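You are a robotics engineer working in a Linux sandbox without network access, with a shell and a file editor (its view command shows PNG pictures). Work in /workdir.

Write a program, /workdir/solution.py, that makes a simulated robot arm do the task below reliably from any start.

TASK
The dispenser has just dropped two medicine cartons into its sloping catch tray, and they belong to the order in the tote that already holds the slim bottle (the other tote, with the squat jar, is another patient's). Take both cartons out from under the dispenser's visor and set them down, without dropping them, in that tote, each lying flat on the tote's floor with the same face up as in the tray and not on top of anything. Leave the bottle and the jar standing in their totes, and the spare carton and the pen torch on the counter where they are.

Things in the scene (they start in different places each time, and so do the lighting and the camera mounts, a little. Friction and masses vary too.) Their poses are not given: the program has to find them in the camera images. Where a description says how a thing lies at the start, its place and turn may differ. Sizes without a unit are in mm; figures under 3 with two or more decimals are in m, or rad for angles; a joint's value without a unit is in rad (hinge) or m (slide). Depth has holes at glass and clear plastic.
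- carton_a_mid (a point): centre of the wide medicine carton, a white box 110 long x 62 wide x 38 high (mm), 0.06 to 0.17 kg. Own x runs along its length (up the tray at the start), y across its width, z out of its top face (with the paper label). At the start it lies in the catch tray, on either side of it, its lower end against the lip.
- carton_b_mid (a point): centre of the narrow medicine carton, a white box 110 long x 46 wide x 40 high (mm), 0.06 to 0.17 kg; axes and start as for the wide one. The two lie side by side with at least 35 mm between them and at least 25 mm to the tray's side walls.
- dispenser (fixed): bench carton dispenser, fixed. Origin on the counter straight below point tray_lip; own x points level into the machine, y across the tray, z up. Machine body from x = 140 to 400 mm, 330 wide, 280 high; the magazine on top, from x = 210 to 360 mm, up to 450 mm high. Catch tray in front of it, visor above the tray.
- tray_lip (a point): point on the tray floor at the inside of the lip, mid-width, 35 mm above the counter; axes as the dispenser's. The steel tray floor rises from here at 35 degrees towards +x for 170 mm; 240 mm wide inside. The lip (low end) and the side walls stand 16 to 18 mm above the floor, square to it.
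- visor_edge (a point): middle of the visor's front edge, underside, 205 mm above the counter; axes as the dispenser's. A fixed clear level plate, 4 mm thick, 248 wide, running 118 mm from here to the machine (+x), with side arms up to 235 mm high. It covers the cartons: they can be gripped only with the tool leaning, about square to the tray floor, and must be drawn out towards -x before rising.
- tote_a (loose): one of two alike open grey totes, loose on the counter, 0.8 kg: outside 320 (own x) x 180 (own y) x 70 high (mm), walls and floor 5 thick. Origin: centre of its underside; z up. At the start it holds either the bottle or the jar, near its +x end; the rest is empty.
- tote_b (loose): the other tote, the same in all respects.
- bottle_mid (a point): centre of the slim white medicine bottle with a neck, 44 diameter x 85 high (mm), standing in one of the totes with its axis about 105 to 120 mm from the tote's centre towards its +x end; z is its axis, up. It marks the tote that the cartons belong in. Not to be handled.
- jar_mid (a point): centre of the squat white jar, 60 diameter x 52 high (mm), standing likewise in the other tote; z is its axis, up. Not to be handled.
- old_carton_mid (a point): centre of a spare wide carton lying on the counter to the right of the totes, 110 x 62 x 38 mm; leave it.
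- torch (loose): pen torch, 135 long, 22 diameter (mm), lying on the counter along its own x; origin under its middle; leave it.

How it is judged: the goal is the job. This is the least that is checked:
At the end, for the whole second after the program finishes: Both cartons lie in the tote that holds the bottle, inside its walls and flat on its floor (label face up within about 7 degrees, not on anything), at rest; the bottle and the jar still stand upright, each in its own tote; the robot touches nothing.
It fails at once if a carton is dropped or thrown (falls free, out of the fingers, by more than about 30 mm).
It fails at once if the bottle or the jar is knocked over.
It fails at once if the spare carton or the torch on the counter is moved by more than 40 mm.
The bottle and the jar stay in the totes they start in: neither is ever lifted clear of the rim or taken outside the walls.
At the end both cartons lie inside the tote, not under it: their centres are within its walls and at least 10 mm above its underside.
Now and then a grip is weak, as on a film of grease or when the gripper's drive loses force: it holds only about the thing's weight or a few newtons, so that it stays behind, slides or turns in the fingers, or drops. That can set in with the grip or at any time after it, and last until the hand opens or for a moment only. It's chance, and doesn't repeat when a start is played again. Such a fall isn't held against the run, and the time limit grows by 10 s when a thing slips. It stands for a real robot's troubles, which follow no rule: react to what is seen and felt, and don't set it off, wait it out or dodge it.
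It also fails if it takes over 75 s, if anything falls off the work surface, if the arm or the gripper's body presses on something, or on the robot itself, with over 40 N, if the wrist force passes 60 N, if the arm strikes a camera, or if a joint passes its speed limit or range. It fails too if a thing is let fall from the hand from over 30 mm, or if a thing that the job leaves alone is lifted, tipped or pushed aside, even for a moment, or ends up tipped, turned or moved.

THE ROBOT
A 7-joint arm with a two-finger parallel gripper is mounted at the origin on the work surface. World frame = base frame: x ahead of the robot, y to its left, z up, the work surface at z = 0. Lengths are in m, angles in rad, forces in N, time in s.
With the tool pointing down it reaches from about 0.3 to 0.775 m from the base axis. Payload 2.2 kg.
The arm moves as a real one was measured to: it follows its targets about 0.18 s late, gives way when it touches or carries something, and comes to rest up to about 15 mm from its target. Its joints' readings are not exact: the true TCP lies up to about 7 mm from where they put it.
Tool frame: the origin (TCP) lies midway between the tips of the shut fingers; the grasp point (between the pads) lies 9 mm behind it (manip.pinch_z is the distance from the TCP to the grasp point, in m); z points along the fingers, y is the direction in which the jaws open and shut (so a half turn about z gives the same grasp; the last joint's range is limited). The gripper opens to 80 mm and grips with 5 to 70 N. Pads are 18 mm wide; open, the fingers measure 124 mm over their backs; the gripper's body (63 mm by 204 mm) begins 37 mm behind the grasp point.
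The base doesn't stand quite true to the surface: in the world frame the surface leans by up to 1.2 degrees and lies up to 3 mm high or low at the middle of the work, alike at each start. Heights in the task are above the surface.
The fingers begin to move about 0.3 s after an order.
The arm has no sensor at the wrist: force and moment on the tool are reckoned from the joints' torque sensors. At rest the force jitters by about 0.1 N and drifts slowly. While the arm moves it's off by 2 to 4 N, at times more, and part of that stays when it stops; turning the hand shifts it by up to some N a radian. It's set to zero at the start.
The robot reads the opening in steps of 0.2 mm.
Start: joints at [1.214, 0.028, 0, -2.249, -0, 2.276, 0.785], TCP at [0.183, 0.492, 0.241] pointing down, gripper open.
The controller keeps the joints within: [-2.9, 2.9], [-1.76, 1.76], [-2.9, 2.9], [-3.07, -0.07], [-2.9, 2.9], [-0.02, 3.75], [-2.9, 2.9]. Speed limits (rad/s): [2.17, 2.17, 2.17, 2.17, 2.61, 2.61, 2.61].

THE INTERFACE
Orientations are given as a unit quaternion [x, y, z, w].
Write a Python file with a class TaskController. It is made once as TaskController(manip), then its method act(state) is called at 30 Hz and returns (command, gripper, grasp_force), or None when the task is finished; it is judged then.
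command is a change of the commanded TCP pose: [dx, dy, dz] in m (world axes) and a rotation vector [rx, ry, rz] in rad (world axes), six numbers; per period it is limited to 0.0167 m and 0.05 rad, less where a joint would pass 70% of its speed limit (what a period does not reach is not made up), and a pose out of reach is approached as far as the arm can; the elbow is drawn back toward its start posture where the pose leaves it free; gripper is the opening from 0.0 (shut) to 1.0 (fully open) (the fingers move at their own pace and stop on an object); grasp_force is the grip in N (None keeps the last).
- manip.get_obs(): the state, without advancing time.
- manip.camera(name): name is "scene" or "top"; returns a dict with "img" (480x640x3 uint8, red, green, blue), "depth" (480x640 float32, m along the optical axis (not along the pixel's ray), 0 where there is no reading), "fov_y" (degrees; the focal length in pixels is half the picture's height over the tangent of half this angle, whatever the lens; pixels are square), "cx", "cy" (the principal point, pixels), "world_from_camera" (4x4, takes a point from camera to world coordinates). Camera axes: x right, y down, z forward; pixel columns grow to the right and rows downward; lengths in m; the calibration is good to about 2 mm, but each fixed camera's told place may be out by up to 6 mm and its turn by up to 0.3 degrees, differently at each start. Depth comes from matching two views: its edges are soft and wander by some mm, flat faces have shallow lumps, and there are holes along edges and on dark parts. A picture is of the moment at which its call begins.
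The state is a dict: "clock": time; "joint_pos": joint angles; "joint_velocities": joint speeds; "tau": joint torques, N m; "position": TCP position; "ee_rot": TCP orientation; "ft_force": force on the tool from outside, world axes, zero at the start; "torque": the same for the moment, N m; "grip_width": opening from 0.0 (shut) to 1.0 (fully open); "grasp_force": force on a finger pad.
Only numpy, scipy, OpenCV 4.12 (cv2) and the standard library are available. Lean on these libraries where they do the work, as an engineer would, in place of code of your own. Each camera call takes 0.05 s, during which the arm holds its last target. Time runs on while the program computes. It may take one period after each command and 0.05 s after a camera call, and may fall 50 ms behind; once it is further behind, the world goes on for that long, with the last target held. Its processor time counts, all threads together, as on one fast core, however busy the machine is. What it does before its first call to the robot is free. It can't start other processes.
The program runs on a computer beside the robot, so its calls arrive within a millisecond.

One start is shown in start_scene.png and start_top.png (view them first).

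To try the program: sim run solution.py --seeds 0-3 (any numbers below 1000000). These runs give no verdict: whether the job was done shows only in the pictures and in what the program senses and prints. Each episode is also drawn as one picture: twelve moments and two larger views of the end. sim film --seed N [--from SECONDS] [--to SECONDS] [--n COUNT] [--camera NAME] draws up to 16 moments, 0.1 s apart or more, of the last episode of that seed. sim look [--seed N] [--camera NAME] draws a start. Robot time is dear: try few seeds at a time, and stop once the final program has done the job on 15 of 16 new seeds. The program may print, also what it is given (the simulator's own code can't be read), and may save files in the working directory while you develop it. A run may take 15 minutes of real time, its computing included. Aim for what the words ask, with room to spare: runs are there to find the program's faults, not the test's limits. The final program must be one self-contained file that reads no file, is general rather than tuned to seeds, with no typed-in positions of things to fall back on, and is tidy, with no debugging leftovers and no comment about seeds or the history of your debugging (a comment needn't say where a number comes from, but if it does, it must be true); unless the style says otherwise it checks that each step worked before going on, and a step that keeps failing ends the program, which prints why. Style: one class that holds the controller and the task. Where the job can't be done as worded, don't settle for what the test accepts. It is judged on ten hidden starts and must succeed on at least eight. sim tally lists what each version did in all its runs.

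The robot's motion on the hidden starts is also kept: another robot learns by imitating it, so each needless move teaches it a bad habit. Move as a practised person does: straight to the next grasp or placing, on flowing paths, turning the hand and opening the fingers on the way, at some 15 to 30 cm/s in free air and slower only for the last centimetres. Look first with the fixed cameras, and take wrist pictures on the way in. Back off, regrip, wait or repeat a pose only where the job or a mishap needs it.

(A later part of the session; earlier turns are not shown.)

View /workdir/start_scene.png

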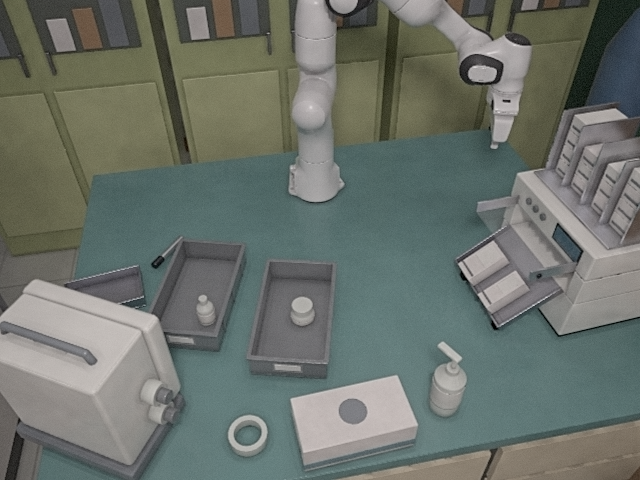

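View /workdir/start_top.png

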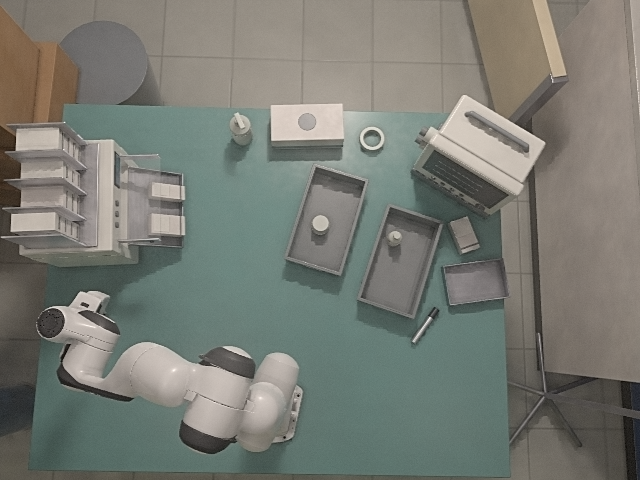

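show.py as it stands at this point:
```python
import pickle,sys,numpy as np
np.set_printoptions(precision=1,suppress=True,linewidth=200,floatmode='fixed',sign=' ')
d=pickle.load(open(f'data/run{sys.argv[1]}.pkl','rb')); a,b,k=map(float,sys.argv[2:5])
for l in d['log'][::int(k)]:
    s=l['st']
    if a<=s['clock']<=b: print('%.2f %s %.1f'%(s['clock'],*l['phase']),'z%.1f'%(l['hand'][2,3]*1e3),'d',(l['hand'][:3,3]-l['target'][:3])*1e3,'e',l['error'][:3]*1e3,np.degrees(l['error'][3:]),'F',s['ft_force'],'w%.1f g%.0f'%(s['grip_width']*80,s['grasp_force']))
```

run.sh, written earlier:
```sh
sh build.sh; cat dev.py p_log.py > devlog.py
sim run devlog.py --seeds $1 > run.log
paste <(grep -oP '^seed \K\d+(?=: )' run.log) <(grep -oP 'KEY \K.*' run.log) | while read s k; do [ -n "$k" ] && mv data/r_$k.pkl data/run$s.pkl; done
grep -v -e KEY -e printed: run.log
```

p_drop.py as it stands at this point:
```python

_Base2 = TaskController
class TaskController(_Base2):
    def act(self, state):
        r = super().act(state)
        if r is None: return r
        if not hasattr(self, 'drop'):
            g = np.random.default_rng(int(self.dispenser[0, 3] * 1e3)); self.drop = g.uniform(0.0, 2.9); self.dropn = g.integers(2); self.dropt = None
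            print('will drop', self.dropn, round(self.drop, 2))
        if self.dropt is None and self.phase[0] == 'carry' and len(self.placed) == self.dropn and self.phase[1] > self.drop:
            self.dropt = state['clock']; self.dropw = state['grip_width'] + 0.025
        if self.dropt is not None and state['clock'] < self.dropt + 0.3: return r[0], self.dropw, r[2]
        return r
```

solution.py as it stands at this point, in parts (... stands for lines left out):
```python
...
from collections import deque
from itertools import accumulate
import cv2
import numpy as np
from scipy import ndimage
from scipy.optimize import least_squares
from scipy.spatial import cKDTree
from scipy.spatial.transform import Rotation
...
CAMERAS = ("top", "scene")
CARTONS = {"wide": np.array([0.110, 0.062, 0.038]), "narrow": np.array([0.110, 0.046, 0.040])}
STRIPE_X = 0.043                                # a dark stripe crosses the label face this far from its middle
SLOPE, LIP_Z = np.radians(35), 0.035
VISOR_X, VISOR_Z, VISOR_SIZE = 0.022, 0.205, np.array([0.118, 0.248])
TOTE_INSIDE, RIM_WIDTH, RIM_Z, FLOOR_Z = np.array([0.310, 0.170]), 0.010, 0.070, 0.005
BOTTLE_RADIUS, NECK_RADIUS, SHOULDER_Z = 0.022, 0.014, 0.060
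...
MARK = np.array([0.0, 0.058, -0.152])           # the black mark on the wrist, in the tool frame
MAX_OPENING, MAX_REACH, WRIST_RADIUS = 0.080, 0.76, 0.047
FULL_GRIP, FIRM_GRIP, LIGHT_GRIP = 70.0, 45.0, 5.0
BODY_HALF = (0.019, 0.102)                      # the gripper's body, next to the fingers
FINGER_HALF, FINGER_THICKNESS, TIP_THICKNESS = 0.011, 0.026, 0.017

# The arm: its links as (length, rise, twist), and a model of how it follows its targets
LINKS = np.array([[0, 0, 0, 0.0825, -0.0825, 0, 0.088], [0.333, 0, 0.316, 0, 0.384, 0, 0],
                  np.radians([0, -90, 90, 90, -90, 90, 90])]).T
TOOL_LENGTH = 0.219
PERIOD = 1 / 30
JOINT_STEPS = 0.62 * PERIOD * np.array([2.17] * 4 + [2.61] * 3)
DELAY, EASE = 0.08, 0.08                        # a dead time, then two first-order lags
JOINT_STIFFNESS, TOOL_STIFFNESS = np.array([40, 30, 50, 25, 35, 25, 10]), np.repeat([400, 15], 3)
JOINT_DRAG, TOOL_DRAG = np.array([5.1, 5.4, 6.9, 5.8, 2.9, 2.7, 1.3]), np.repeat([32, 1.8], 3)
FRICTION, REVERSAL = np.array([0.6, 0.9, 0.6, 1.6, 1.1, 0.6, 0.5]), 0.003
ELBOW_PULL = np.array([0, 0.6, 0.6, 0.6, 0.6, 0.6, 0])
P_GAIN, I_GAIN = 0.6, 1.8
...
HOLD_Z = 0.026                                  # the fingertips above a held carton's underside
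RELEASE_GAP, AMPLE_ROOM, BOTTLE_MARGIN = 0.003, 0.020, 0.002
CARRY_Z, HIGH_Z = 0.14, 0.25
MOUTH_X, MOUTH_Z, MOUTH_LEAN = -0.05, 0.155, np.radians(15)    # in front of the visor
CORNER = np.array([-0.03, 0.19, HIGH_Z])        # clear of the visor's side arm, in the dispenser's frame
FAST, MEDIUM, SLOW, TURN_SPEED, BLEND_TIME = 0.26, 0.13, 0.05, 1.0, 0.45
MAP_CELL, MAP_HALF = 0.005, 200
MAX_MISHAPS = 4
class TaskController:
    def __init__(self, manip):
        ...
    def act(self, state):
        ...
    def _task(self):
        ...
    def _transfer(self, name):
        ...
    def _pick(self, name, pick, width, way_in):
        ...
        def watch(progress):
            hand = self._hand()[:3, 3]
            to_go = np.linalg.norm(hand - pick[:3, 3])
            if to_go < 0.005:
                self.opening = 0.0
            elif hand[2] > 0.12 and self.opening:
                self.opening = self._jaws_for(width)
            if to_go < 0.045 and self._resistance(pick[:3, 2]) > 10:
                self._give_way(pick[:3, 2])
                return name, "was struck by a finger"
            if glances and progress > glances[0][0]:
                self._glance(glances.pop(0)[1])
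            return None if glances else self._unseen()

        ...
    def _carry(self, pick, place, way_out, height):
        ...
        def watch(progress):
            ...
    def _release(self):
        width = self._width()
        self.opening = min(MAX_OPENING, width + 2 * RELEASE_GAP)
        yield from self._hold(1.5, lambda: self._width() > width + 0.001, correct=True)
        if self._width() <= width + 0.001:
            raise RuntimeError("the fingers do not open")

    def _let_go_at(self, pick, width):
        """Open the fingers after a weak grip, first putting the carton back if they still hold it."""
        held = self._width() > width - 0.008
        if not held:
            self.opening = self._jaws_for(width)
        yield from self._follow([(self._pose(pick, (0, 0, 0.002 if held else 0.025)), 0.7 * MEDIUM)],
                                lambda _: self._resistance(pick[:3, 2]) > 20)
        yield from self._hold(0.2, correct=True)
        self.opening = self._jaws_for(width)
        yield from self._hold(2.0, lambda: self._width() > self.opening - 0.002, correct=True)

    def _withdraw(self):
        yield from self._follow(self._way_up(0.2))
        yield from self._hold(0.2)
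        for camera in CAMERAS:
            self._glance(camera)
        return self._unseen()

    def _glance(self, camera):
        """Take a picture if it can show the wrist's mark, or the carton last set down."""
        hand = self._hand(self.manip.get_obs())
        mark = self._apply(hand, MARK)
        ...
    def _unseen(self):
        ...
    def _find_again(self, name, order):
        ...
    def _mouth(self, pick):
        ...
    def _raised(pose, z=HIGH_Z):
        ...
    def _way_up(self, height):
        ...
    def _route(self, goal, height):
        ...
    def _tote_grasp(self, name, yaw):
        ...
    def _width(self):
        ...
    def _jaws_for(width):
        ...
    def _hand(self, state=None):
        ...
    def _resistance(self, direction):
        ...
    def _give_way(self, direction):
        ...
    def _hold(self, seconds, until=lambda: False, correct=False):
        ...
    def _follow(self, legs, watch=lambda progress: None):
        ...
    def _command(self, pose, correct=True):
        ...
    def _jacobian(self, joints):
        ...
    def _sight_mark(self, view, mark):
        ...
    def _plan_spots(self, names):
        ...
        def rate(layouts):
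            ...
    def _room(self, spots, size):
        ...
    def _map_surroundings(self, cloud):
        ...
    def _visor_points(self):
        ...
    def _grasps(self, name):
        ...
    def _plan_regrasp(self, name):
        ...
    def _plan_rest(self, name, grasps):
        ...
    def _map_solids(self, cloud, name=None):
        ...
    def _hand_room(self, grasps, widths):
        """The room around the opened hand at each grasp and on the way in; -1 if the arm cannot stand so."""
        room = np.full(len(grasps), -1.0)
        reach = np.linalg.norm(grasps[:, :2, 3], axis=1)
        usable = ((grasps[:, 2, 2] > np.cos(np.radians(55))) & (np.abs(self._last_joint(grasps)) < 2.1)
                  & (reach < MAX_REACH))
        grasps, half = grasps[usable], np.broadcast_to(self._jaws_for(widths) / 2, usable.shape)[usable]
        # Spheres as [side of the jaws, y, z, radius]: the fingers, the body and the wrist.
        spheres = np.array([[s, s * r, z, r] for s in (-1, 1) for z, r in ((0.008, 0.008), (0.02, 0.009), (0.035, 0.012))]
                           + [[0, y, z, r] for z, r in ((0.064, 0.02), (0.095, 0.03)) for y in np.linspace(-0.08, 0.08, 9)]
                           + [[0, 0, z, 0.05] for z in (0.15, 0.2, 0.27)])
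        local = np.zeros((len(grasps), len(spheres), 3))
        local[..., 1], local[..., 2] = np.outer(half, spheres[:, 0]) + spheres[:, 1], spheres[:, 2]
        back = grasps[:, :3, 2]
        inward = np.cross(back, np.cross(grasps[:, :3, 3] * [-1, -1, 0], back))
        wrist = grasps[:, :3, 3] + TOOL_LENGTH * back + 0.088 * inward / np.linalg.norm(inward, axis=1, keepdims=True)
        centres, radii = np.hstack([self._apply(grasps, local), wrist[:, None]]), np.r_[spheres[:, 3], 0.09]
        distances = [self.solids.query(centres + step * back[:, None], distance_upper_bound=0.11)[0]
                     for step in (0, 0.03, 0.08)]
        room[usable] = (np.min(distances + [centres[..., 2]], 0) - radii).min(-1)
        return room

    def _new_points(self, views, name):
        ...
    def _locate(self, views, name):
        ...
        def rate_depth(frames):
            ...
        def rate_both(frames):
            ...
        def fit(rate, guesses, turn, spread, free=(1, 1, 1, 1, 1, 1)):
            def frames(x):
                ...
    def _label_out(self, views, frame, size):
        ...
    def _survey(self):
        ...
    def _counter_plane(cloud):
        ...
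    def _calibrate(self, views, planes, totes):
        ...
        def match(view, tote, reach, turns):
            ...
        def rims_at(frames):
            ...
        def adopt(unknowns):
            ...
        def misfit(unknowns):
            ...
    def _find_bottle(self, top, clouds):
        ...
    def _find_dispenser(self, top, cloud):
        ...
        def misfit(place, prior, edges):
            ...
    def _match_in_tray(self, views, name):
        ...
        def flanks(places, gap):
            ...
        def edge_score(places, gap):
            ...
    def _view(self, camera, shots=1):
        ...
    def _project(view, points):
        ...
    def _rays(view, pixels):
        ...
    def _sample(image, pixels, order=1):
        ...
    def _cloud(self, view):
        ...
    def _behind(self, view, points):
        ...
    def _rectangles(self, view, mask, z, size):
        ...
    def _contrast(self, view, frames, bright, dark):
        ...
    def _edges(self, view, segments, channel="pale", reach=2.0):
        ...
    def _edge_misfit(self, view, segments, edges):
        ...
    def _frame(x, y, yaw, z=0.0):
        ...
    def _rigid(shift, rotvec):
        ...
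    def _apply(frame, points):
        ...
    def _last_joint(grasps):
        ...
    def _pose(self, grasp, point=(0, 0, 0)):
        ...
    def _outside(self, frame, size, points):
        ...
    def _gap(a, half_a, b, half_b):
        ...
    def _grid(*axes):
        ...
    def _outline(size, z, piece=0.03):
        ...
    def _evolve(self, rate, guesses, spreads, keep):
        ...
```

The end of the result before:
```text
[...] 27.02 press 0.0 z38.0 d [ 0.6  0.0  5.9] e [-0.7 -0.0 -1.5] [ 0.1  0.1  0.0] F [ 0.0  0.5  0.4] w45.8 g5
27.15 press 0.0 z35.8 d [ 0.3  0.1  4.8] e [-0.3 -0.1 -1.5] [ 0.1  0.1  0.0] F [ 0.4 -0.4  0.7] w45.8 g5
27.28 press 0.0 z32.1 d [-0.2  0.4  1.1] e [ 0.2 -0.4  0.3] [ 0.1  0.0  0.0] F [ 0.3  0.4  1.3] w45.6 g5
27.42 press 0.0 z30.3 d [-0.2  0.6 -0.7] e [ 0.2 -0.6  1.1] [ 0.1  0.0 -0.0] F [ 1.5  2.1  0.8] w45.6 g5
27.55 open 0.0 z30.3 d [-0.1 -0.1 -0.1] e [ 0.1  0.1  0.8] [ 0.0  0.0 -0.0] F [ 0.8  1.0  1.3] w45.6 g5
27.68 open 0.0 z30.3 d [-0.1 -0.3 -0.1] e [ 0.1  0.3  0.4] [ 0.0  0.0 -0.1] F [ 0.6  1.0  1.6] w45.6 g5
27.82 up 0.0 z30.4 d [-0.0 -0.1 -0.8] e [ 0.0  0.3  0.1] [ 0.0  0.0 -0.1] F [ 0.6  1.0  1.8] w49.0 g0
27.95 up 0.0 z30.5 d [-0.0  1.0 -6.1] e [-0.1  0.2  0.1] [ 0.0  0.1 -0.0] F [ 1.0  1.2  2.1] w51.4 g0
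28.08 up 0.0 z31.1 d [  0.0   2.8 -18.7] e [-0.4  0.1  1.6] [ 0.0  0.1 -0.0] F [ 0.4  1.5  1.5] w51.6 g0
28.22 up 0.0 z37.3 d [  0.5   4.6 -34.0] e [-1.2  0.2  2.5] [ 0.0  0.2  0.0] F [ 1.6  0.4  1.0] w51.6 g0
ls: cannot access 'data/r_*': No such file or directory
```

```bash
cd /workdir && python - <<'E'
s=open('src.py').read()
def rep(a,b):
    global s
    assert s.count(a)==1,a
    s=s.replace(a,b)
a=s.index('    def _let_go_at'); b=s.index('    def _withdraw')
s=s[:a]+'''    def _let_go_at(self, pick, width):
        """After a weak grip, put the carton back and open the fingers; if they have slid off it, open them above it."""
        def empty():
            return self._width() < width - 0.004

        self.phase = 'back', 0 #DBG
        if np.linalg.norm(self.target[:3] - pick[:3, 3]) < 0.02:
            self.opening = self._jaws_for(width)
        yield from self._follow([(self._pose(pick, (0, 0, 0.002)), 0.7 * MEDIUM)],
                                lambda _: empty() or self._resistance(pick[:3, 2]) > 15)
        yield from self._hold(0.2, empty)
        self.opening = self._jaws_for(width)
        if empty():
            yield from self._follow([(self._pose(pick, (0, 0, 0.025)), 0.7 * MEDIUM)])
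        yield from self._hold(2.0, lambda: self._width() > self.opening - 0.002)

'''+s[b:]
rep("""        room[usable] = (np.min(distances + [centres[..., 2]], 0) - radii).min(-1)
""","""        stretch = np.linalg.norm(wrist + 0.08 * back - [0, 0, LINKS[0, 1]], axis=1)
        room[usable] = np.where(stretch < ARM_LENGTH, (np.min(distances + [centres[..., 2]], 0) - radii).min(-1), -1)
""")
rep("TOOL_LENGTH = 0.219\n","ARM_LENGTH, TOOL_LENGTH = 0.69, 0.219           # from shoulder to wrist, nearly stretched; from there to the TCP\n")
open('src.py','w').write(s)
s=open('p_log.py').read()
s=s.replace("        r = super().act(state)\n","        r = super().act(state)\n        if state['clock'] > 74: r = None\n        if hasattr(self, 'looks'): self.looks = self.looks[-2:]\n")
open('p_log.py','w').write(s)
E
python show.py 40 14 19 6; sh run.sh 40 p_drop.py | grep -v drawn
```

```text
14.22 in -6.0 z236.0 d [-11.1  14.9  -1.8] e [ 0.3 -1.3  0.7] [ 0.1 -0.2  0.2] F [-2.8  1.4 -0.8] w47.3 g0
14.42 in -6.0 z235.2 d [-29.2  36.6  -4.8] e [ 2.0 -2.3  2.2] [-0.2  0.0  0.2] F [-4.0  1.4 -0.3] w53.3 g0
14.62 in -5.8 z238.7 d [-37.3  48.7  -4.5] e [-1.4 -0.1  0.8] [-0.2  0.0  0.3] F [-0.1  1.2 -0.9] w65.5 g0
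14.82 in -5.6 z243.1 d [-41.0  52.5  -3.2] e [-0.1 -0.9 -0.8] [-0.3  0.1  0.3] F [-1.3  2.5  1.7] w66.0 g0
15.02 in -5.3 z245.8 d [-43.8  49.3  -2.9] e [-0.1 -0.2 -0.4] [-0.3  0.1  0.3] F [-1.4  1.6  0.9] w66.0 g0
15.22 in -5.1 z248.8 d [-52.2  41.8  -1.1] e [ 2.2  0.4 -0.8] [ 0.1 -0.1  0.2] F [-2.6  1.8  0.9] w66.0 g0
15.42 in -4.9 z252.8 d [-60.3  36.6   2.8] e [ 4.4 -1.0 -3.4] [ 0.3 -0.4  0.1] F [-2.4 -2.4  0.7] w66.0 g0
15.62 in -4.8 z253.0 d [-59.6  35.2   3.0] e [ 2.0 -1.7 -3.1] [-0.1 -0.6 -0.0] F [-2.0  1.1 -1.0] w66.0 g0
15.82 in -4.7 z249.9 d [-58.7  34.3  -0.1] e [ 0.8 -1.1  0.1] [-0.1 -0.7 -0.1] F [-3.2 -0.6  1.1] w66.0 g0
16.02 in -4.6 z250.5 d [-57.8  34.1   0.5] e [ 0.5 -1.2 -0.6] [-0.0 -0.6 -0.1] F [-0.7 -0.9 -0.8] w66.0 g0
16.22 in -4.5 z252.1 d [-50.3  28.8   2.1] e [-0.4  0.3 -2.1] [ 0.1 -0.4 -0.1] F [-1.6 -1.2 -0.6] w66.0 g0
16.42 in -4.4 z250.9 d [-39.0  20.7   0.9] e [-1.9  2.8 -0.9] [-0.1 -0.3  0.3] F [-2.2 -0.4 -2.2] w66.0 g0
16.62 in -4.4 z244.8 d [-34.4  13.4  -5.2] e [ 3.1  4.5  5.2] [ 0.1 -1.3  0.4] F [-1.3 -1.3  0.4] w66.0 g0
16.82 in -4.3 z225.8 d [-38.2   6.9 -24.2] e [ 15.7   6.0  24.0] [ 0.7 -3.8  0.4] F [-2.0 -0.8 -0.5] w66.0 g0
17.02 in -4.3 z212.4 d [-33.9   4.7 -37.6] e [ 19.4   3.7  37.4] [ 0.7 -3.4 -0.2] F [-3.0 -3.3 -5.8] w66.0 g0
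17.22 in -4.3 z263.0 d [-15.9  11.0  13.0] e [  7.5  -6.1 -13.1] [-1.4  4.5 -1.5] F [-1.2 -2.5  1.8] w66.0 g0
17.42 in -4.3 z273.3 d [-26.0   7.3  23.4] e [ 19.6  -3.7 -23.5] [-1.7  4.0 -1.3] F [-2.3 -2.6  0.5] w66.0 g0
17.62 in -4.3 z248.1 d [-31.5   2.7  -1.5] e [ 26.0   0.5   1.6] [-1.3  2.3 -1.3] F [-3.1 -1.3 -2.0] w66.0 g0
17.82 in -4.2 z238.9 d [-36.3   2.4 -10.2] e [ 31.1   0.6  10.4] [-1.2  2.0 -1.6] F [-1.7 -1.4 -2.0] w66.0 g0
18.02 in -4.2 z242.0 d [-41.0   3.4  -6.3] e [35.7 -0.3  6.8] [-1.3  2.4 -1.9] F [-2.1 -1.6 -1.3] w66.0 g0
18.22 in -4.2 z243.0 d [-46.0   3.5  -4.0] e [40.5 -0.3  5.0] [-1.4  2.6 -2.2] F [-3.1 -1.8 -0.6] w66.0 g0
18.42 in -4.2 z243.0 d [-51.1   3.4  -2.3] e [45.4 -0.1  3.8] [-1.5  2.8 -2.4] F [-0.7 -2.4 -0.7] w66.0 g0
18.62 in -4.2 z242.2 d [-56.1   3.5  -0.8] e [50.4 -0.2  3.0] [-1.6  3.0 -2.7] F [-1.0 -1.7  0.8] w66.0 g0
seed 40: ran (75.42 s, 4.77 s of it while the program computed)
  peaks (forces smoothed over 0.04 s; joint_speed as a share of its limit): {'wrist_N': 13.25, 'joint_speed': 0.55}
    plan 10.8 [-26. -23.]
    will drop 1 0.47
    down touched -2.2
    sight 10.57 [ 1.51308448 -0.06920052]
    check wide top 0.82 0.0
    down slipped out of the fingers 119.5
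    At 14.4 s the narrow carton slipped out of the fingers.
    found 0.22 [-41. 227.  20.] [ 0.  0. -1.]
    plan 11.2 [-26. -23.]
    regrasp rooms [-0.01   0.022  0.022  0.022] [-1. -1.]
    down touched -1.4
    regrasp rooms [0.02  0.022 0.022 0.022] [-1. -1.]
    sight 31.62 [-0.80484907 -1.57303046]
    down touched -0.8
    regrasp rooms [0.09  0.092 0.092 0.092] [-1. -1.]
    At 43.3 s the narrow carton was struck by a finger.
    found 0.23 [-69. 287.  55.] [1. 0. 0.]
    plan 11.2 [-26. -23.]
    regrasp rooms [0.067 0.067 0.073 0.075] [-1. -1.]
    down touched -0.6
    found 0.23 [-90. 303.  20.] [ 0.  0. -1.]
    plan 11.2 [-26. -23.]
    regrasp rooms [0.02  0.022 0.022 0.022] [-1. -1.]
    sight 67.78 [ 0.42007845 -8.16745136]
    sight 68.25 [-13.31702953  -4.42376325]
    sight 72.87 [-8.01307884  1.86149438]
1 run
```

```bash
cd /workdir && python show.py 40 37 44 4; sim film --seed 40 --from 36 --to 44 --n 12
```

```text
37.08 carry 3.6 z176.5 d [-0.9 -1.4 33.1] e [ 0.9  1.4  0.1] [ 0.1  0.9 -0.1] F [-0.1  1.3 -1.8] w45.3 g45
37.22 carry 3.7 z159.6 d [-0.7 -2.7 31.2] e [ 0.7  2.7 -0.2] [ 0.1  0.8 -0.1] F [-0.3 -0.0 -1.6] w45.3 g45
37.35 carry 3.8 z143.4 d [ 0.1 -2.6 27.1] e [-0.1  2.6 -0.6] [ 0.1  0.7 -0.1] F [ 1.3 -0.6 -2.6] w45.3 g45
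37.48 carry 4.0 z128.3 d [-0.5 -1.9 21.1] e [ 0.5  1.9 -0.0] [ 0.1  0.5 -0.1] F [ 1.3 -1.0 -1.2] w45.3 g45
37.62 carry 4.1 z115.8 d [-1.4 -1.8 15.4] e [ 1.4  1.7  0.7] [ 0.2  0.3 -0.0] F [ 1.1 -0.2 -0.1] w45.3 g45
37.75 carry 4.3 z107.3 d [-0.1 -1.4 13.5] e [ 0.1  1.4  0.3] [ 0.2  0.2  0.1] F [ 1.3 -0.6 -3.2] w45.3 g45
37.88 carry 4.4 z100.7 d [ 2.0 -0.5 13.5] e [-2.0  0.5 -0.4] [ 0.2  0.3  0.3] F [ 2.3  1.0 -0.7] w45.3 g45
38.02 carry 4.6 z93.8 d [ 2.0 -0.1 11.9] e [-2.0  0.1 -0.4] [ 0.1  0.3  0.2] F [ 2.3  1.3 -2.4] w45.3 g45
38.15 open 0.0 z91.3 d [ 1.8  0.2  0.2] e [-1.9 -0.2 -4.2] [ 0.3  0.3  0.1] F [ 0.2 -0.0  3.6] w45.3 g45
38.28 open 0.0 z91.3 d [ 1.9  0.2  0.2] e [-1.9 -0.2 -3.8] [ 0.3  0.3  0.0] F [-0.1 -0.1  5.0] w45.3 g45
38.42 in -7.0 z91.3 d [ 1.7 -0.2 -0.0] e [-1.8  0.0 -1.4] [ 0.1  0.3 -0.0] F [ 0.8 -0.7  0.9] w46.6 g0
39.12 in -7.0 z89.2 d [-2.4 -3.5 -5.8] e [ 0.6  0.4  2.0] [-0.3  0.4 -0.2] F [ 1.4  0.1  0.6] w51.4 g0
39.26 in -7.0 z91.9 d [ -5.5  -9.3 -13.1] e [ 0.9  1.5  0.5] [-0.1  0.2  0.0] F [ 0.6 -0.3 -0.4] w51.4 g0
39.39 in -7.0 z100.5 d [ -7.1 -14.4 -22.4] e [-0.6  1.2 -2.9] [ 0.1 -0.1  0.3] F [ 0.4 -1.1 -0.1] w48.0 g0
39.52 in -6.2 z110.0 d [ -8.5 -17.5 -36.8] e [-1.6  0.0 -1.2] [ 0.0 -0.0  0.2] F [ 1.2 -1.4 -0.8] w35.6 g0
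39.66 in -5.9 z124.2 d [ -9.8 -19.2 -49.4] e [-1.2  0.1  2.6] [ 0.3 -0.2  0.1] F [ 2.4 -1.1 -3.1] w22.6 g0
39.79 in -5.7 z146.4 d [-10.0 -19.7 -54.2] e [-1.2  0.1  3.8] [ 0.3 -0.2  0.2] F [ 0.3  1.5 -1.9] w9.2 g0
39.92 in -5.5 z175.0 d [ -8.4 -17.0 -49.3] e [-1.6 -0.3  1.1] [ 0.2 -0.1  0.2] F [ 0.1  0.4 -1.1] w0.7 g0
40.06 in -5.3 z203.1 d [ -4.1  -8.8 -37.2] e [-1.5 -0.9 -1.3] [-0.2  0.1  0.1] F [ 2.3 -0.1 -1.1] w0.5 g0
40.19 in -5.1 z223.9 d [  1.4   2.4 -24.8] e [-1.1 -2.0 -0.4] [-0.3  0.3 -0.1] F [ 1.2  0.8  0.4] w0.5 g0
40.33 in -5.0 z237.8 d [  8.0  13.1 -12.2] e [-2.1 -3.1  0.8] [ 0.0  0.3 -0.4] F [ 0.3  1.0 -2.6] w0.5 g0
40.46 in -4.9 z245.6 d [12.1 17.6 -4.4] e [-3.7 -3.1  0.9] [-0.1  0.6 -0.7] F [-0.1 -0.4 -0.6] w0.5 g0
40.59 in -4.8 z252.6 d [ 12.7  16.4   2.6] e [-3.2  0.1 -3.5] [-0.2  0.6 -0.5] F [ 2.5 -0.2  1.4] w0.5 g0
40.73 in -4.7 z254.9 d [ 12.3  15.9   4.9] e [-2.0  2.0 -5.0] [-0.3  0.6 -0.4] F [ 1.6  1.6  1.2] w0.5 g0
40.86 in -4.7 z252.0 d [ 11.3  17.6   2.0] e [-0.4  1.3 -2.0] [-0.1  0.5 -0.5] F [ 1.2 -2.0 -0.0] w0.5 g0
40.99 in -4.6 z249.0 d [10.4 19.1 -1.0] e [ 0.8  0.3  1.0] [ 0.1  0.3 -0.5] F [ 0.8 -0.1 -0.7] w0.5 g0
41.12 in -4.5 z249.0 d [10.4 18.8 -1.0] e [ 0.9  0.7  1.0] [ 0.2  0.2 -0.4] F [ 1.4 -0.2 -0.1] w0.5 g0
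41.26 in -4.4 z250.2 d [ 10.2  18.0   0.2] e [ 1.1  1.5 -0.2] [ 0.3  0.3 -0.2] F [ 0.5 -0.8  1.0] w0.5 g0
41.39 in -4.3 z250.4 d [  9.6  16.4   0.4] e [ 1.5  2.8 -0.4] [ 0.5  0.4 -0.0] F [-0.5 -1.8 -0.3] w0.5 g0
41.52 in -4.3 z249.7 d [  7.9  14.5   1.1] e [ 1.9  2.4  0.3] [ 0.9  0.4  0.1] F [ 1.4 -2.5 -1.2] w0.5 g0
41.66 in -4.2 z249.1 d [  6.0  10.8   7.5] e [ 1.9  2.8  0.6] [ 1.2  0.2  0.3] F [-1.3 -1.9 -1.0] w0.5 g0
41.79 in -4.1 z246.6 d [  4.2   6.8  17.8] e [ 1.6  3.3  0.1] [ 1.0  0.2  0.4] F [-1.8 -4.3  1.8] w0.5 g0
41.92 in -4.1 z239.0 d [  1.8   4.1  28.4] e [ 2.0  2.6 -0.1] [ 0.5  0.1  0.3] F [ 0.4 -1.6 -0.4] w0.5 g0
42.06 in -4.0 z225.8 d [-1.9  2.9 37.2] e [ 3.5 -0.1 -0.2] [-0.1 -0.1  0.1] F [-0.1 -2.5  0.4] w0.5 g0
42.19 in -3.7 z207.1 d [-6.7  0.9 40.5] e [ 5.7 -2.6  0.3] [-0.4 -0.6 -0.3] F [-0.6 -0.8  1.1] w0.5 g0
42.38 in -3.4 z180.7 d [-4.6 -1.6 36.4] e [ 2.9 -2.4 -1.7] [-0.5 -0.5 -0.2] F [ 0.3 -3.7 -0.5] w0.5 g0
42.51 in -3.0 z162.9 d [-5.5 -8.7 33.3] e [-0.0 -1.6 -0.7] [ 0.1 -0.2 -0.1] F [ 0.8 -3.2  1.1] w0.5 g0
42.74 in -2.4 z134.4 d [-7.5 -9.8 16.5] e [ 0.4 -2.8  1.8] [ 0.5 -0.1 -0.3] F [ 0.6 -3.1 -0.2] w0.5 g0
42.92 in -1.8 z120.7 d [ -7.4 -10.2  11.5] e [ 0.6 -1.6  3.0] [ 0.6 -0.2 -0.2] F [ 0.5 -4.5 -0.6] w0.5 g0
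43.06 in -1.4 z114.3 d [ -6.6 -10.4  11.4] e [ 0.1 -0.9  2.0] [ 0.3  0.0 -0.1] F [-2.5 -3.2  9.9] w0.5 g6
43.19 in -1.0 z114.1 d [-1.7 -8.6 16.3] e [-4.0 -1.0 -5.0] [-0.3  0.8  0.1] F [-2.1 -4.5  7.1] w0.5 g4
43.33 look 0.0 z113.7 d [ 9.0  6.9  4.7] e [ -6.1  -1.6 -10.7] [-0.7  1.3  0.2] F [ 0.1 -4.6 12.5] w0.5 g7
43.46 look 0.0 z113.6 d [11.5 10.5 -0.2] e [-7.0 -2.5 -9.5] [-0.8  1.2  0.3] F [-0.1 -4.2 12.6] w0.5 g6
43.59 look 0.0 z113.4 d [ 10.8  12.1 -12.4] e [-4.6 -1.2 -4.5] [-0.2  0.8  0.4] F [ 0.8 -2.5  9.3] w1.7 g4
43.73 look 0.0 z112.9 d [  7.7  13.8 -32.4] e [ 1.5  2.0  3.4] [ 0.6 -0.2  0.2] F [-1.2 -2.9  0.1] w6.1 g0
43.86 look 0.0 z117.4 d [  5.9  16.7 -52.4] e [  5.6   2.9  12.1] [ 1.2 -1.2  0.0] F [-0.8 -2.5 -2.3] w6.5 g0
43.99 look 0.0 z137.1 d [ 10.0  20.4 -59.1] e [  2.4   0.8  11.8] [ 1.2 -1.3 -0.0] F [-0.2 -3.2 -3.7] w6.5 g0
picture: /workdir/pics/part_4_40.png
```

```bash
cd /workdir && python - <<'E'
s=open('src.py').read()
def rep(a,b):
    global s
    assert s.count(a)==1,a
    s=s.replace(a,b)
rep("""            to_go = np.linalg.norm(hand - pick[:3, 3])
""","""            to_go = np.linalg.norm(hand - pick[:3, 3]) if progress > len(legs) - 3 else np.inf
""")
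rep("""        stretch = np.linalg.norm(wrist + 0.08 * back - [0, 0, LINKS[0, 1]], axis=1)
""","""        raised = wrist + 0.08 * back * [1, 1, 0] + np.outer(HIGH_Z - grasps[:, 2, 3], [0, 0, 1])
        stretch = np.linalg.norm(raised - [0, 0, LINKS[0, 1]], axis=1)
""")
rep("""(stretch < ARM_LENGTH, (np.min(distances + [centres[..., 2]], 0) - radii).min(-1), -1)""","""(stretch < ARM_LENGTH, (np.min(distances + [centres[..., 2]], 0) - radii).min(-1), -1)""")
open('src.py','w').write(s)
E
sh run.sh 40,43 p_drop.py | grep -v drawn; sh run.sh 51 | grep -v drawn
```

```text
seed 40: ran (66.38 s, 3.04 s of it while the program computed)
  peaks (forces smoothed over 0.04 s; joint_speed as a share of its limit): {'wrist_N': 9.04, 'joint_speed': 0.55}
    plan 10.8 [-26. -23.]
    will drop 1 0.47
    down touched -2.2
    check wide top 0.75 0.0
    down slipped out of the fingers 119.9
    At 14.3 s the narrow carton slipped out of the fingers.
    found 0.23 [-44. 226.  20.] [ 0. -0. -1.]
    plan 11.2 [-26. -23.]
    regrasp rooms [-0.01   0.022  0.022  0.022] [-1. -1.]
    down touched -1.3
    regrasp rooms [0.02  0.022 0.022 0.022] [-1. -1.]
    sight 31.46 [-0.89471591 -2.82396467]
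    down touched -0.2
    regrasp rooms [0.09  0.092 0.092 0.092] [-1. -1.]
    down touched 2.0
    found 0.21 [-141.  260.   20.] [0. 0. 1.]
    plan 11.2 [-26. -23.]
    regrasp rooms [0.022 0.022 0.022 0.026] [ 0.026 -1.   ]
    down touched -0.8
    check narrow top 0.0 0.0
    check narrow scene 0.84 0.0
    Both cartons lie in the bottle's tote at 64.8 s.
seed 43: ran (47.83 s, 4.82 s of it while the program computed)
  peaks (forces smoothed over 0.04 s; joint_speed as a share of its limit): {'wrist_N': 12.29, 'joint_speed': 0.69}
    plan 16.7 [-99.   6.]
    will drop 0 2.47
    down stayed 68.0
    At 5.0 s the grip on the narrow carton was weak: gripping again.
    down slipped out of the fingers 91.3
    At 9.3 s the narrow carton slipped out of the fingers.
    found 0.17 [ 56. -33.  28.] [ 0.  1. -0.]
    plan 16.8 [-99.   6.]
    regrasp rooms [-0.011 -0.009  0.004  0.007] [-1. -1.]
    down touched -2.3
    regrasp rooms [0.026 0.028 0.028 0.028] [-1. -1.]
    down touched 4.3
    regrasp rooms [0.09  0.09  0.092 0.092] [-1. -1.]
    sight 40.74 [-2.09464827 -3.16798034]
    sight 45.06 [2.31296211 7.68378384]
    down blocked 221.4
    Stopped at 46.4 s: the arm does not follow its path.
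2 run
seed 51: ran (18.99 s, 0.26 s of it while the program computed)
  peaks (forces smoothed over 0.04 s; joint_speed as a share of its limit): {'wrist_N': 10.62, 'joint_speed': 0.62}
    plan 16.9 [-92.  25.]
    sight 3.21 [-1.22487984  0.23389606]
    down touched -1.5
    check wide top 0.73 0.0
    down touched -1.4
    check narrow top 0.0 0.0
    check narrow scene 1.0 0.0
    Both cartons lie in the bottle's tote at 17.5 s.
1 run
```

```bash
cd /workdir && python show.py 43 4.6 7.2 3; python - <<'E'
import pickle,numpy as np
np.set_printoptions(precision=2,suppress=True,linewidth=220)
d=pickle.load(open('data/run43.pkl','rb'))
for l in d['log'][::6]:
    s=l['st']
    if s['clock']>41: print('%.1f'%s['clock'],l['phase'][0],'%.1f'%l['phase'][1],l['target'],s['joint_pos'],l['error'][:3]*1e3,s['ft_force'])
E
sim film --seed 43 --from 14 --to 47 --n 16
```

```text
4.60 close 0.0 z88.0 d [ 0.5  0.3  0.2] e [-0.5 -0.3 -0.1] [-0.0  0.2  0.1] F [-0.6  0.9  0.7] w53.6 g0
4.70 carry 0.0 z88.1 d [ 0.6  0.4  0.0] e [-0.6 -0.3 -0.2] [-0.0  0.2  0.1] F [-0.2  0.7  0.6] w45.3 g45
4.80 carry 0.0 z88.1 d [ 1.2  1.7 -2.1] e [-0.6 -0.3 -0.2] [ 0.1  0.2 -0.1] F [-1.1  0.7  1.4] w45.3 g45
4.90 carry 0.0 z88.2 d [ 2.4  4.3 -6.6] e [-0.8 -0.4  0.1] [ 0.1  0.2 -0.1] F [-0.1  1.1  0.4] w45.6 g28
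5.00 back 0.0 z88.7 d [  3.3   6.3 -10.2] e [-1.1 -0.9  1.1] [ 0.2  0.1 -0.0] F [ 0.6  2.3 -1.1] w45.6 g18
5.10 back 0.0 z91.1 d [ 1.8  3.1 -6.3] e [-0.7 -0.6  2.1] [ 0.3  0.1  0.0] F [-1.4  2.2 -1.5] w45.6 g18
5.20 back 0.0 z94.9 d [ 0.5 -0.8 -0.5] e [-0.6  0.4  1.3] [ 0.2  0.1  0.1] F [-0.6  1.4  0.5] w45.6 g18
5.30 back 0.0 z97.3 d [-0.4 -3.5  3.9] e [-0.4  1.5 -0.5] [ 0.0  0.1  0.1] F [-1.4  1.9  0.0] w45.6 g18
5.40 back 0.0 z97.5 d [-1.0 -4.5  6.2] e [-0.1  1.9 -1.6] [-0.1  0.0  0.1] F [-1.4  1.3  0.5] w51.6 g0
5.50 back 0.0 z96.3 d [-2.0 -3.9  6.6] e [ 0.9  1.3 -2.1] [-0.2 -0.1 -0.0] F [-1.4  0.1  2.7] w61.1 g0
5.60 back 0.0 z93.9 d [-2.1 -1.2  4.4] e [ 1.4 -0.5 -1.5] [-0.3 -0.1 -0.1] F [-1.0  0.5  1.7] w65.5 g0
5.70 back 0.0 z91.0 d [-1.4  0.1  1.5] e [ 1.0 -0.9 -0.2] [-0.1 -0.1 -0.0] F [-1.1 -1.2  0.3] w66.0 g0
5.80 in -1.0 z89.0 d [-0.6  0.2 -0.4] e [ 0.4 -0.6  1.0] [ 0.0 -0.0  0.0] F [-1.3  1.9  1.6] w66.0 g0
5.90 in -1.0 z88.2 d [-0.2  0.1 -0.9] e [ 0.0 -0.5  1.5] [ 0.1 -0.0  0.0] F [-1.3  1.5  1.7] w66.0 g0
6.00 in -1.0 z88.3 d [-0.1 -0.0 -0.4] e [-0.1 -0.5  1.2] [ 0.1 -0.0  0.0] F [-0.7  1.0  0.9] w66.0 g0
6.10 in -1.0 z88.4 d [-0.0 -0.1  0.1] e [-0.2 -0.4  0.8] [ 0.0  0.0  0.0] F [-1.3  1.0  0.4] w66.0 g0
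6.20 in -1.0 z88.5 d [-0.0 -0.3  0.5] e [-0.2 -0.3  0.4] [ 0.0  0.0  0.0] F [-1.4  0.9  0.9] w59.9 g0
6.30 close 0.0 z88.5 d [-0.1 -0.3  0.7] e [-0.1 -0.1  0.0] [ 0.0  0.0  0.0] F [-1.3  1.2  1.2] w50.4 g0
6.40 carry 0.0 z88.6 d [ 0.1  0.1  0.0] e [-0.0  0.1 -0.3] [ 0.0  0.0  0.0] F [-1.3  0.7  1.0] w45.3 g45
6.50 carry 0.0 z88.6 d [ 0.8  1.9 -2.9] e [ 0.0  0.2 -0.5] [ 0.0  0.0  0.0] F [-1.3  0.8  1.1] w45.3 g45
6.60 carry 0.0 z88.6 d [ 2.1  5.0 -8.2] e [-0.1 -0.2  0.1] [ 0.0  0.0  0.0] F [-1.3  0.7  1.2] w45.3 g45
6.70 carry 0.0 z89.3 d [  3.7   9.1 -15.1] e [-0.4 -1.0  1.5] [ 0.1  0.0 -0.1] F [-0.7  1.2  0.3] w45.3 g45
6.80 carry 0.0 z92.9 d [  5.4  13.4 -21.0] e [-0.4 -1.2  2.0] [ 0.2 -0.0 -0.1] F [-0.7  1.7 -1.1] w45.3 g45
6.90 carry 0.3 z99.6 d [  7.7  17.8 -24.2] e [-0.7 -0.6  1.7] [ 0.2 -0.0 -0.0] F [-1.8 -0.4 -1.6] w45.3 g45
7.00 carry 0.5 z108.6 d [ 10.1  20.7 -23.6] e [-1.6  0.4  0.9] [ 0.1 -0.1 -0.0] F [-1.0  2.7 -1.0] w45.3 g45
7.10 carry 0.7 z118.3 d [ 10.8  20.1 -19.6] e [-2.1  1.4  0.2] [-0.0 -0.1 -0.0] F [ 0.6  2.5 -0.2] w45.3 g45
7.20 carry 0.8 z127.6 d [  8.9  18.9 -14.3] e [-1.4  1.0 -0.8] [ 0.0  0.1  0.1] F [-0.1  0.4  0.6] w45.3 g45
41.1 in -1.7 [ 0.37  0.05  0.11  0.    0.79 -0.  ] [-0.11  0.39  0.2  -2.13  0.    1.72  0.89] [-0.2   0.1   0.49] [-1.85 -2.05 -0.5 ]
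41.3 in -1.0 [ 0.36  0.05  0.1   0.    0.79 -0.  ] [-0.11  0.39  0.19 -2.17  0.    1.76  0.89] [0.11 0.29 1.39] [-4.1  -2.36 -0.91]
41.5 in -0.5 [ 0.36  0.05  0.09  0.    0.79 -0.  ] [-0.1   0.39  0.18 -2.2   0.01  1.79  0.88] [-0.    0.22  1.33] [-2.2  -1.51 -0.86]
41.7 in -0.0 [ 0.36  0.05  0.09  0.    0.79 -0.  ] [-0.09  0.39  0.17 -2.22  0.01  1.81  0.88] [-0.07 -0.02  1.09] [-3.02 -1.82 -2.19]
41.9 close 0.0 [ 0.36  0.05  0.09  0.    0.79 -0.  ] [-0.08  0.38  0.16 -2.23  0.01  1.82  0.87] [0.12 0.2  0.5 ] [-2.1  -1.47 -1.18]
42.1 close 0.0 [ 0.36  0.05  0.09  0.    0.79 -0.  ] [-0.07  0.38  0.15 -2.23  0.02  1.82  0.87] [ 0.13  0.23 -0.38] [-2.22 -1.49 -0.38]
42.3 carry 0.0 [ 0.36  0.05  0.09  0.    0.79 -0.  ] [-0.06  0.38  0.14 -2.23  0.02  1.82  0.87] [ 0.09  0.2  -0.42] [-1.83 -1.36  1.94]
42.5 carry 0.0 [ 0.37  0.05  0.1   0.    0.79 -0.  ] [-0.05  0.38  0.14 -2.23  0.02  1.81  0.87] [0.92 0.3  0.04] [-2.21 -1.69 -2.26]
42.7 carry 0.1 [ 0.38  0.05  0.12  0.    0.79 -0.  ] [-0.04  0.38  0.13 -2.2   0.02  1.78  0.87] [-0.22  0.4  -2.11] [-2.73 -1.62 -1.67]
42.9 carry 0.6 [ 0.4   0.05  0.15  0.    0.79 -0.  ] [-0.04  0.38  0.12 -2.15  0.03  1.73  0.86] [-0.48  0.16 -0.22] [-0.38 -1.06 -2.7 ]
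43.1 carry 1.1 [ 0.41  0.05  0.2   0.    0.78 -0.  ] [-0.04  0.37  0.12 -2.09  0.03  1.65  0.86] [-1.03  0.13  4.83] [-1.61 -0.56 -2.53]
43.3 carry 1.5 [ 0.41  0.05  0.24  0.    0.72 -0.  ] [-0.03  0.32  0.11 -2.03  0.03  1.55  0.86] [-2.95  0.22  3.17] [-3.04 -2.13 -2.4 ]
43.5 carry 1.9 [ 0.4   0.05  0.25  0.    0.57 -0.  ] [-0.03  0.22  0.11 -2.02  0.04  1.51  0.86] [-4.23 -0.24 -1.55] [-0.51 -2.3  -1.97]
43.7 carry 2.1 [ 0.39  0.05  0.25  0.    0.37 -0.  ] [-0.02  0.09  0.11 -2.13  0.04  1.61  0.85] [-2.28 -0.77 -2.06] [ 0.51 -1.63 -3.15]
43.9 carry 2.2 [ 0.38  0.05  0.25  0.    0.17 -0.  ] [-0.01 -0.08  0.1  -2.3   0.05  1.79  0.84] [-0.3  -0.72 -2.59] [-1.6  -3.92 -1.6 ]
44.1 carry 2.4 [ 0.37  0.05  0.25  0.   -0.03  0.  ] [ 0.   -0.25  0.1  -2.49  0.05  2.01  0.84] [ 0.78 -0.44 -1.95] [-1.93 -2.39 -0.86]
44.3 carry 2.5 [ 0.35  0.05  0.25  0.   -0.23  0.  ] [ 0.02 -0.41  0.1  -2.68  0.06  2.23  0.84] [ 1.77 -0.38 -0.3 ] [ 1.35 -0.19 -2.21]
44.5 carry 2.6 [ 0.34  0.05  0.25  0.   -0.43  0.  ] [ 0.04 -0.57  0.1  -2.86  0.07  2.45  0.85] [ 2.23 -0.69  0.61] [ 0.73 -0.8  -0.42]
44.7 carry 2.7 [ 0.33  0.05  0.25  0.   -0.62  0.  ] [ 0.01 -0.7   0.2  -3.    0.21  2.59  0.82] [  6.49 -12.77   2.15] [-0.08 -1.86  0.05]
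44.9 carry 2.9 [ 0.32  0.05  0.24  0.   -0.75  0.  ] [-0.16 -0.82  0.49 -3.04  0.61  2.59  0.59] [ -1.46 -16.51  -4.58] [-0.07 -2.64 -0.2 ]
45.2 carry 3.0 [ 0.32  0.05  0.22  0.   -0.79  0.  ] [-0.36 -0.97  0.76 -3.04  0.99  2.46  0.36] [ -6.18 -13.63 -13.71] [ 1.76 -1.94  0.31]
45.4 carry 3.1 [ 0.32  0.05  0.19  0.   -0.79  0.  ] [-0.51 -1.17  0.95 -3.04  1.23  2.25  0.24] [ -3.12 -16.92 -28.41] [-0.77 -2.03  0.85]
picture: /workdir/pics/part_5_43.png
```

```bash
cd /workdir && python - <<'E'
s=open('src.py').read()
def rep(a,b):
    global s
    assert s.count(a)==1,a
    s=s.replace(a,b)
rep("""        stretch = np.linalg.norm(raised - [0, 0, LINKS[0, 1]], axis=1)
        room[usable] = np.where(stretch < ARM_LENGTH, (np.min(distances + [centres[..., 2]], 0) - radii).min(-1), -1)
""","""        spans = np.linalg.norm(np.array([wrist, raised]) - [0, 0, LINKS[0, 1]], axis=-1)
        reachable = ((spans > ARM_SPAN[0]) & (spans < ARM_SPAN[1])).all(0)
        room[usable] = np.where(reachable, (np.min(distances + [centres[..., 2]], 0) - radii).min(-1), -1)
""")
rep("ARM_LENGTH, TOOL_LENGTH = 0.69, 0.219           # from shoulder to wrist, nearly stretched; from there to the TCP\n",
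"ARM_SPAN = (0.29, 0.70)                         # from shoulder to wrist, with the elbow well within its range\nTOOL_LENGTH = 0.219\n")
open('src.py','w').write(s)
E
sh run.sh 43,45,41 p_drop.py | grep -v drawn; cat t1.py | head -40; cat o3.py
```

```text
seed 43: ran (59.85 s, 4.92 s of it while the program computed)
  peaks (forces smoothed over 0.04 s; joint_speed as a share of its limit): {'wrist_N': 11.28, 'joint_speed': 0.57}
    plan 16.7 [-99.   6.]
    will drop 0 2.47
    down slipped out of the fingers 94.6
    At 7.5 s the narrow carton slipped out of the fingers.
    found 0.19 [88. -9. 60.] [-1.  0.  0.]
    plan 16.8 [-99.   6.]
    regrasp rooms [0.046 0.046 0.047 0.05 ] [-1. -1.]
    down touched -0.5
    regrasp rooms [0.038 0.066 0.089 0.092] [-1. -1.]
    down touched 1.9
    found 0.2 [ 19. 247.  20.] [ 0. -0.  1.]
    plan 16.9 [-99.   6.]
    regrasp rooms [0.022 0.022 0.022 0.026] [-1.     0.026]
    down touched 1.6
    check narrow top 0.31 0.05
    check narrow scene 1.0 0.0
    down touched -0.6
    check wide top 0.0 0.0
    check wide scene 0.96 0.0
    Both cartons lie in the bottle's tote at 58.4 s.
seed 45: ran (75.48 s, 7.93 s of it while the program computed)
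  peaks (forces smoothed over 0.04 s; joint_speed as a share of its limit): {'wrist_N': 13.71, 'joint_speed': 0.61}
    plan 19.7 [105. -42.]
    will drop 0 2.15
    down slipped out of the fingers 115.5
    At 6.7 s the narrow carton slipped out of the fingers.
    found 0.21 [ -8. 473.  20.] [-0.  0. -1.]
    plan 19.7 [105. -42.]
    regrasp rooms [-0.011  0.022  0.022  0.022] [-1. -1.]
    down touched -0.1
    regrasp rooms [0.011 0.022 0.022 0.022] [-1. -1.]
    sight 24.67 [-0.09143159 -8.28943245]
    down touched -1.2
    regrasp rooms [0.053 0.085 0.085 0.092] [-1. -1.]
    down touched -0.3
    regrasp rooms [0.053 0.085 0.085 0.092] [-1. -1.]
    down touched -0.4
    regrasp rooms [0.053 0.085 0.085 0.092] [-1. -1.]
    down touched -0.4
    regrasp rooms [0.053 0.085 0.085 0.092] [-1. -1.]
    down touched -0.5
    regrasp rooms [0.053 0.085 0.085 0.092] [-1. -1.]
    down touched -0.4
    regrasp rooms [0.053 0.085 0.085 0.092] [-1. -1.]
seed 41: ran (21.84 s, 0.86 s of it while the program computed)
  peaks (forces smoothed over 0.04 s; joint_speed as a share of its limit): {'wrist_N': 10.45, 'joint_speed': 0.56}
    plan 18.2 [-13.  39.]
    will drop 1 2.84
    down touched -1.3
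    check wide top 0.91 0.0
    down slipped out of the fingers 43.1
    At 15.4 s the narrow carton slipped out of the fingers.
    found 0.2 [-62. -11.  25.] [ 0. -0.  1.]
    Both cartons lie in the bottle's tote at 20.4 s.
3 run
import pickle,time,sys
exec(open('p_head.py').read()+open('p_geo.py').read())
np.set_printoptions(precision=1,suppress=True,linewidth=200)
class M:
    def __init__(s,d): s.d=d;s.k={}
    def camera(s,n): s.k[n]=s.k.get(n,0)+1; return s.d[n+('' if s.k[n]%2 else '2')]
U=[];out=[];ims=[]
for i in range(32):
    c=TaskController(); c.manip=M(pickle.load(open(f'data/{i}.pkl','rb'))); c.camera_poses={};c.depth_scales={}
    t=time.process_time()
    try: views,cl=c._survey()
    except RuntimeError as e: print(i,e); continue
    t=time.process_time()-t; U.append(c.dbg[0][:15])
    ca=[np.linalg.solve(c.tray,f) for f in c.cartons.values()]
    print(i,'%.2f'%t,np.array(c.dbg[1])*100,'lo/hi',np.array(c.dbg2[:2])*1e3,c.dbg2[2]*1e3,'%.2f'%c.dbg2[3],'B',c.bottle*1e3,np.array(c.dbg3).ravel()*100,*[np.r_[f[:2,3]*1e3,np.degrees(f[1,0])] for f in ca])
    out.append(dict(seed=i,disp=c.dispenser,tote=c.tote,bottle=c.bottle,cartons=c.cartons))
    im=cv2.resize(c.manip.d['top']['img'][...,::-1],None,fx=3,fy=3,interpolation=cv2.INTER_CUBIC)
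    def dr(P,col):
        for u in (c._project(views['top'],P.reshape(-1,3))+.5)*3-.5: cv2.circle(im,tuple(np.round(u).astype(int)),1,col,-1)
    dr(c.dbg[2],(0,255,255)); a=np.linspace(0,6.28,16); dr(c._apply(c.tote,np.c_[c.bottle[0]+.022*np.cos(a),c.bottle[1]+.022*np.sin(a),0*a+.04]),(0,0,255))
    for (n,f),col in zip(c.cartons.items(),((255,0,0),(0,0,255))): dr(c._apply(f,c._outline(CARTONS[n],CARTONS[n][2],.015)[0]),col)
    ims.append(im[420:930,360:1330])
U=np.array(U);np.set_printoptions(precision=2);print(U.mean(0),U.std(0),sep='\n');pickle.dump(out,open('scenes.pkl','wb'))
cv2.imwrite('pics/a.png',cv2.resize(np.vstack([np.hstack(ims[8+r*3:11+r*3]) for r in range(8)]),None,fx=.62,fy=.62,interpolation=cv2.INTER_AREA))
from off import *
S=[0,5,7,19,20,8,3,30,1,18,31,12]
def t(o):
    r=many(o,S); print(o,'   T %.1f clr %.0f cc %.0f sat %.0f travel %.1f'%(r[:,1].mean(),r[:,3].min(),r[:,4].min(),r[:,11].mean(),r[:,-1].mean()),'q1 %.1f'%r[:,12].max(),r[:,6:11].mean(0),r[:,6:11].max(0),flush=True)
if __name__=='__main__':
  for o in sys.argv[1:]: t(eval('dict(%s)'%o))
```

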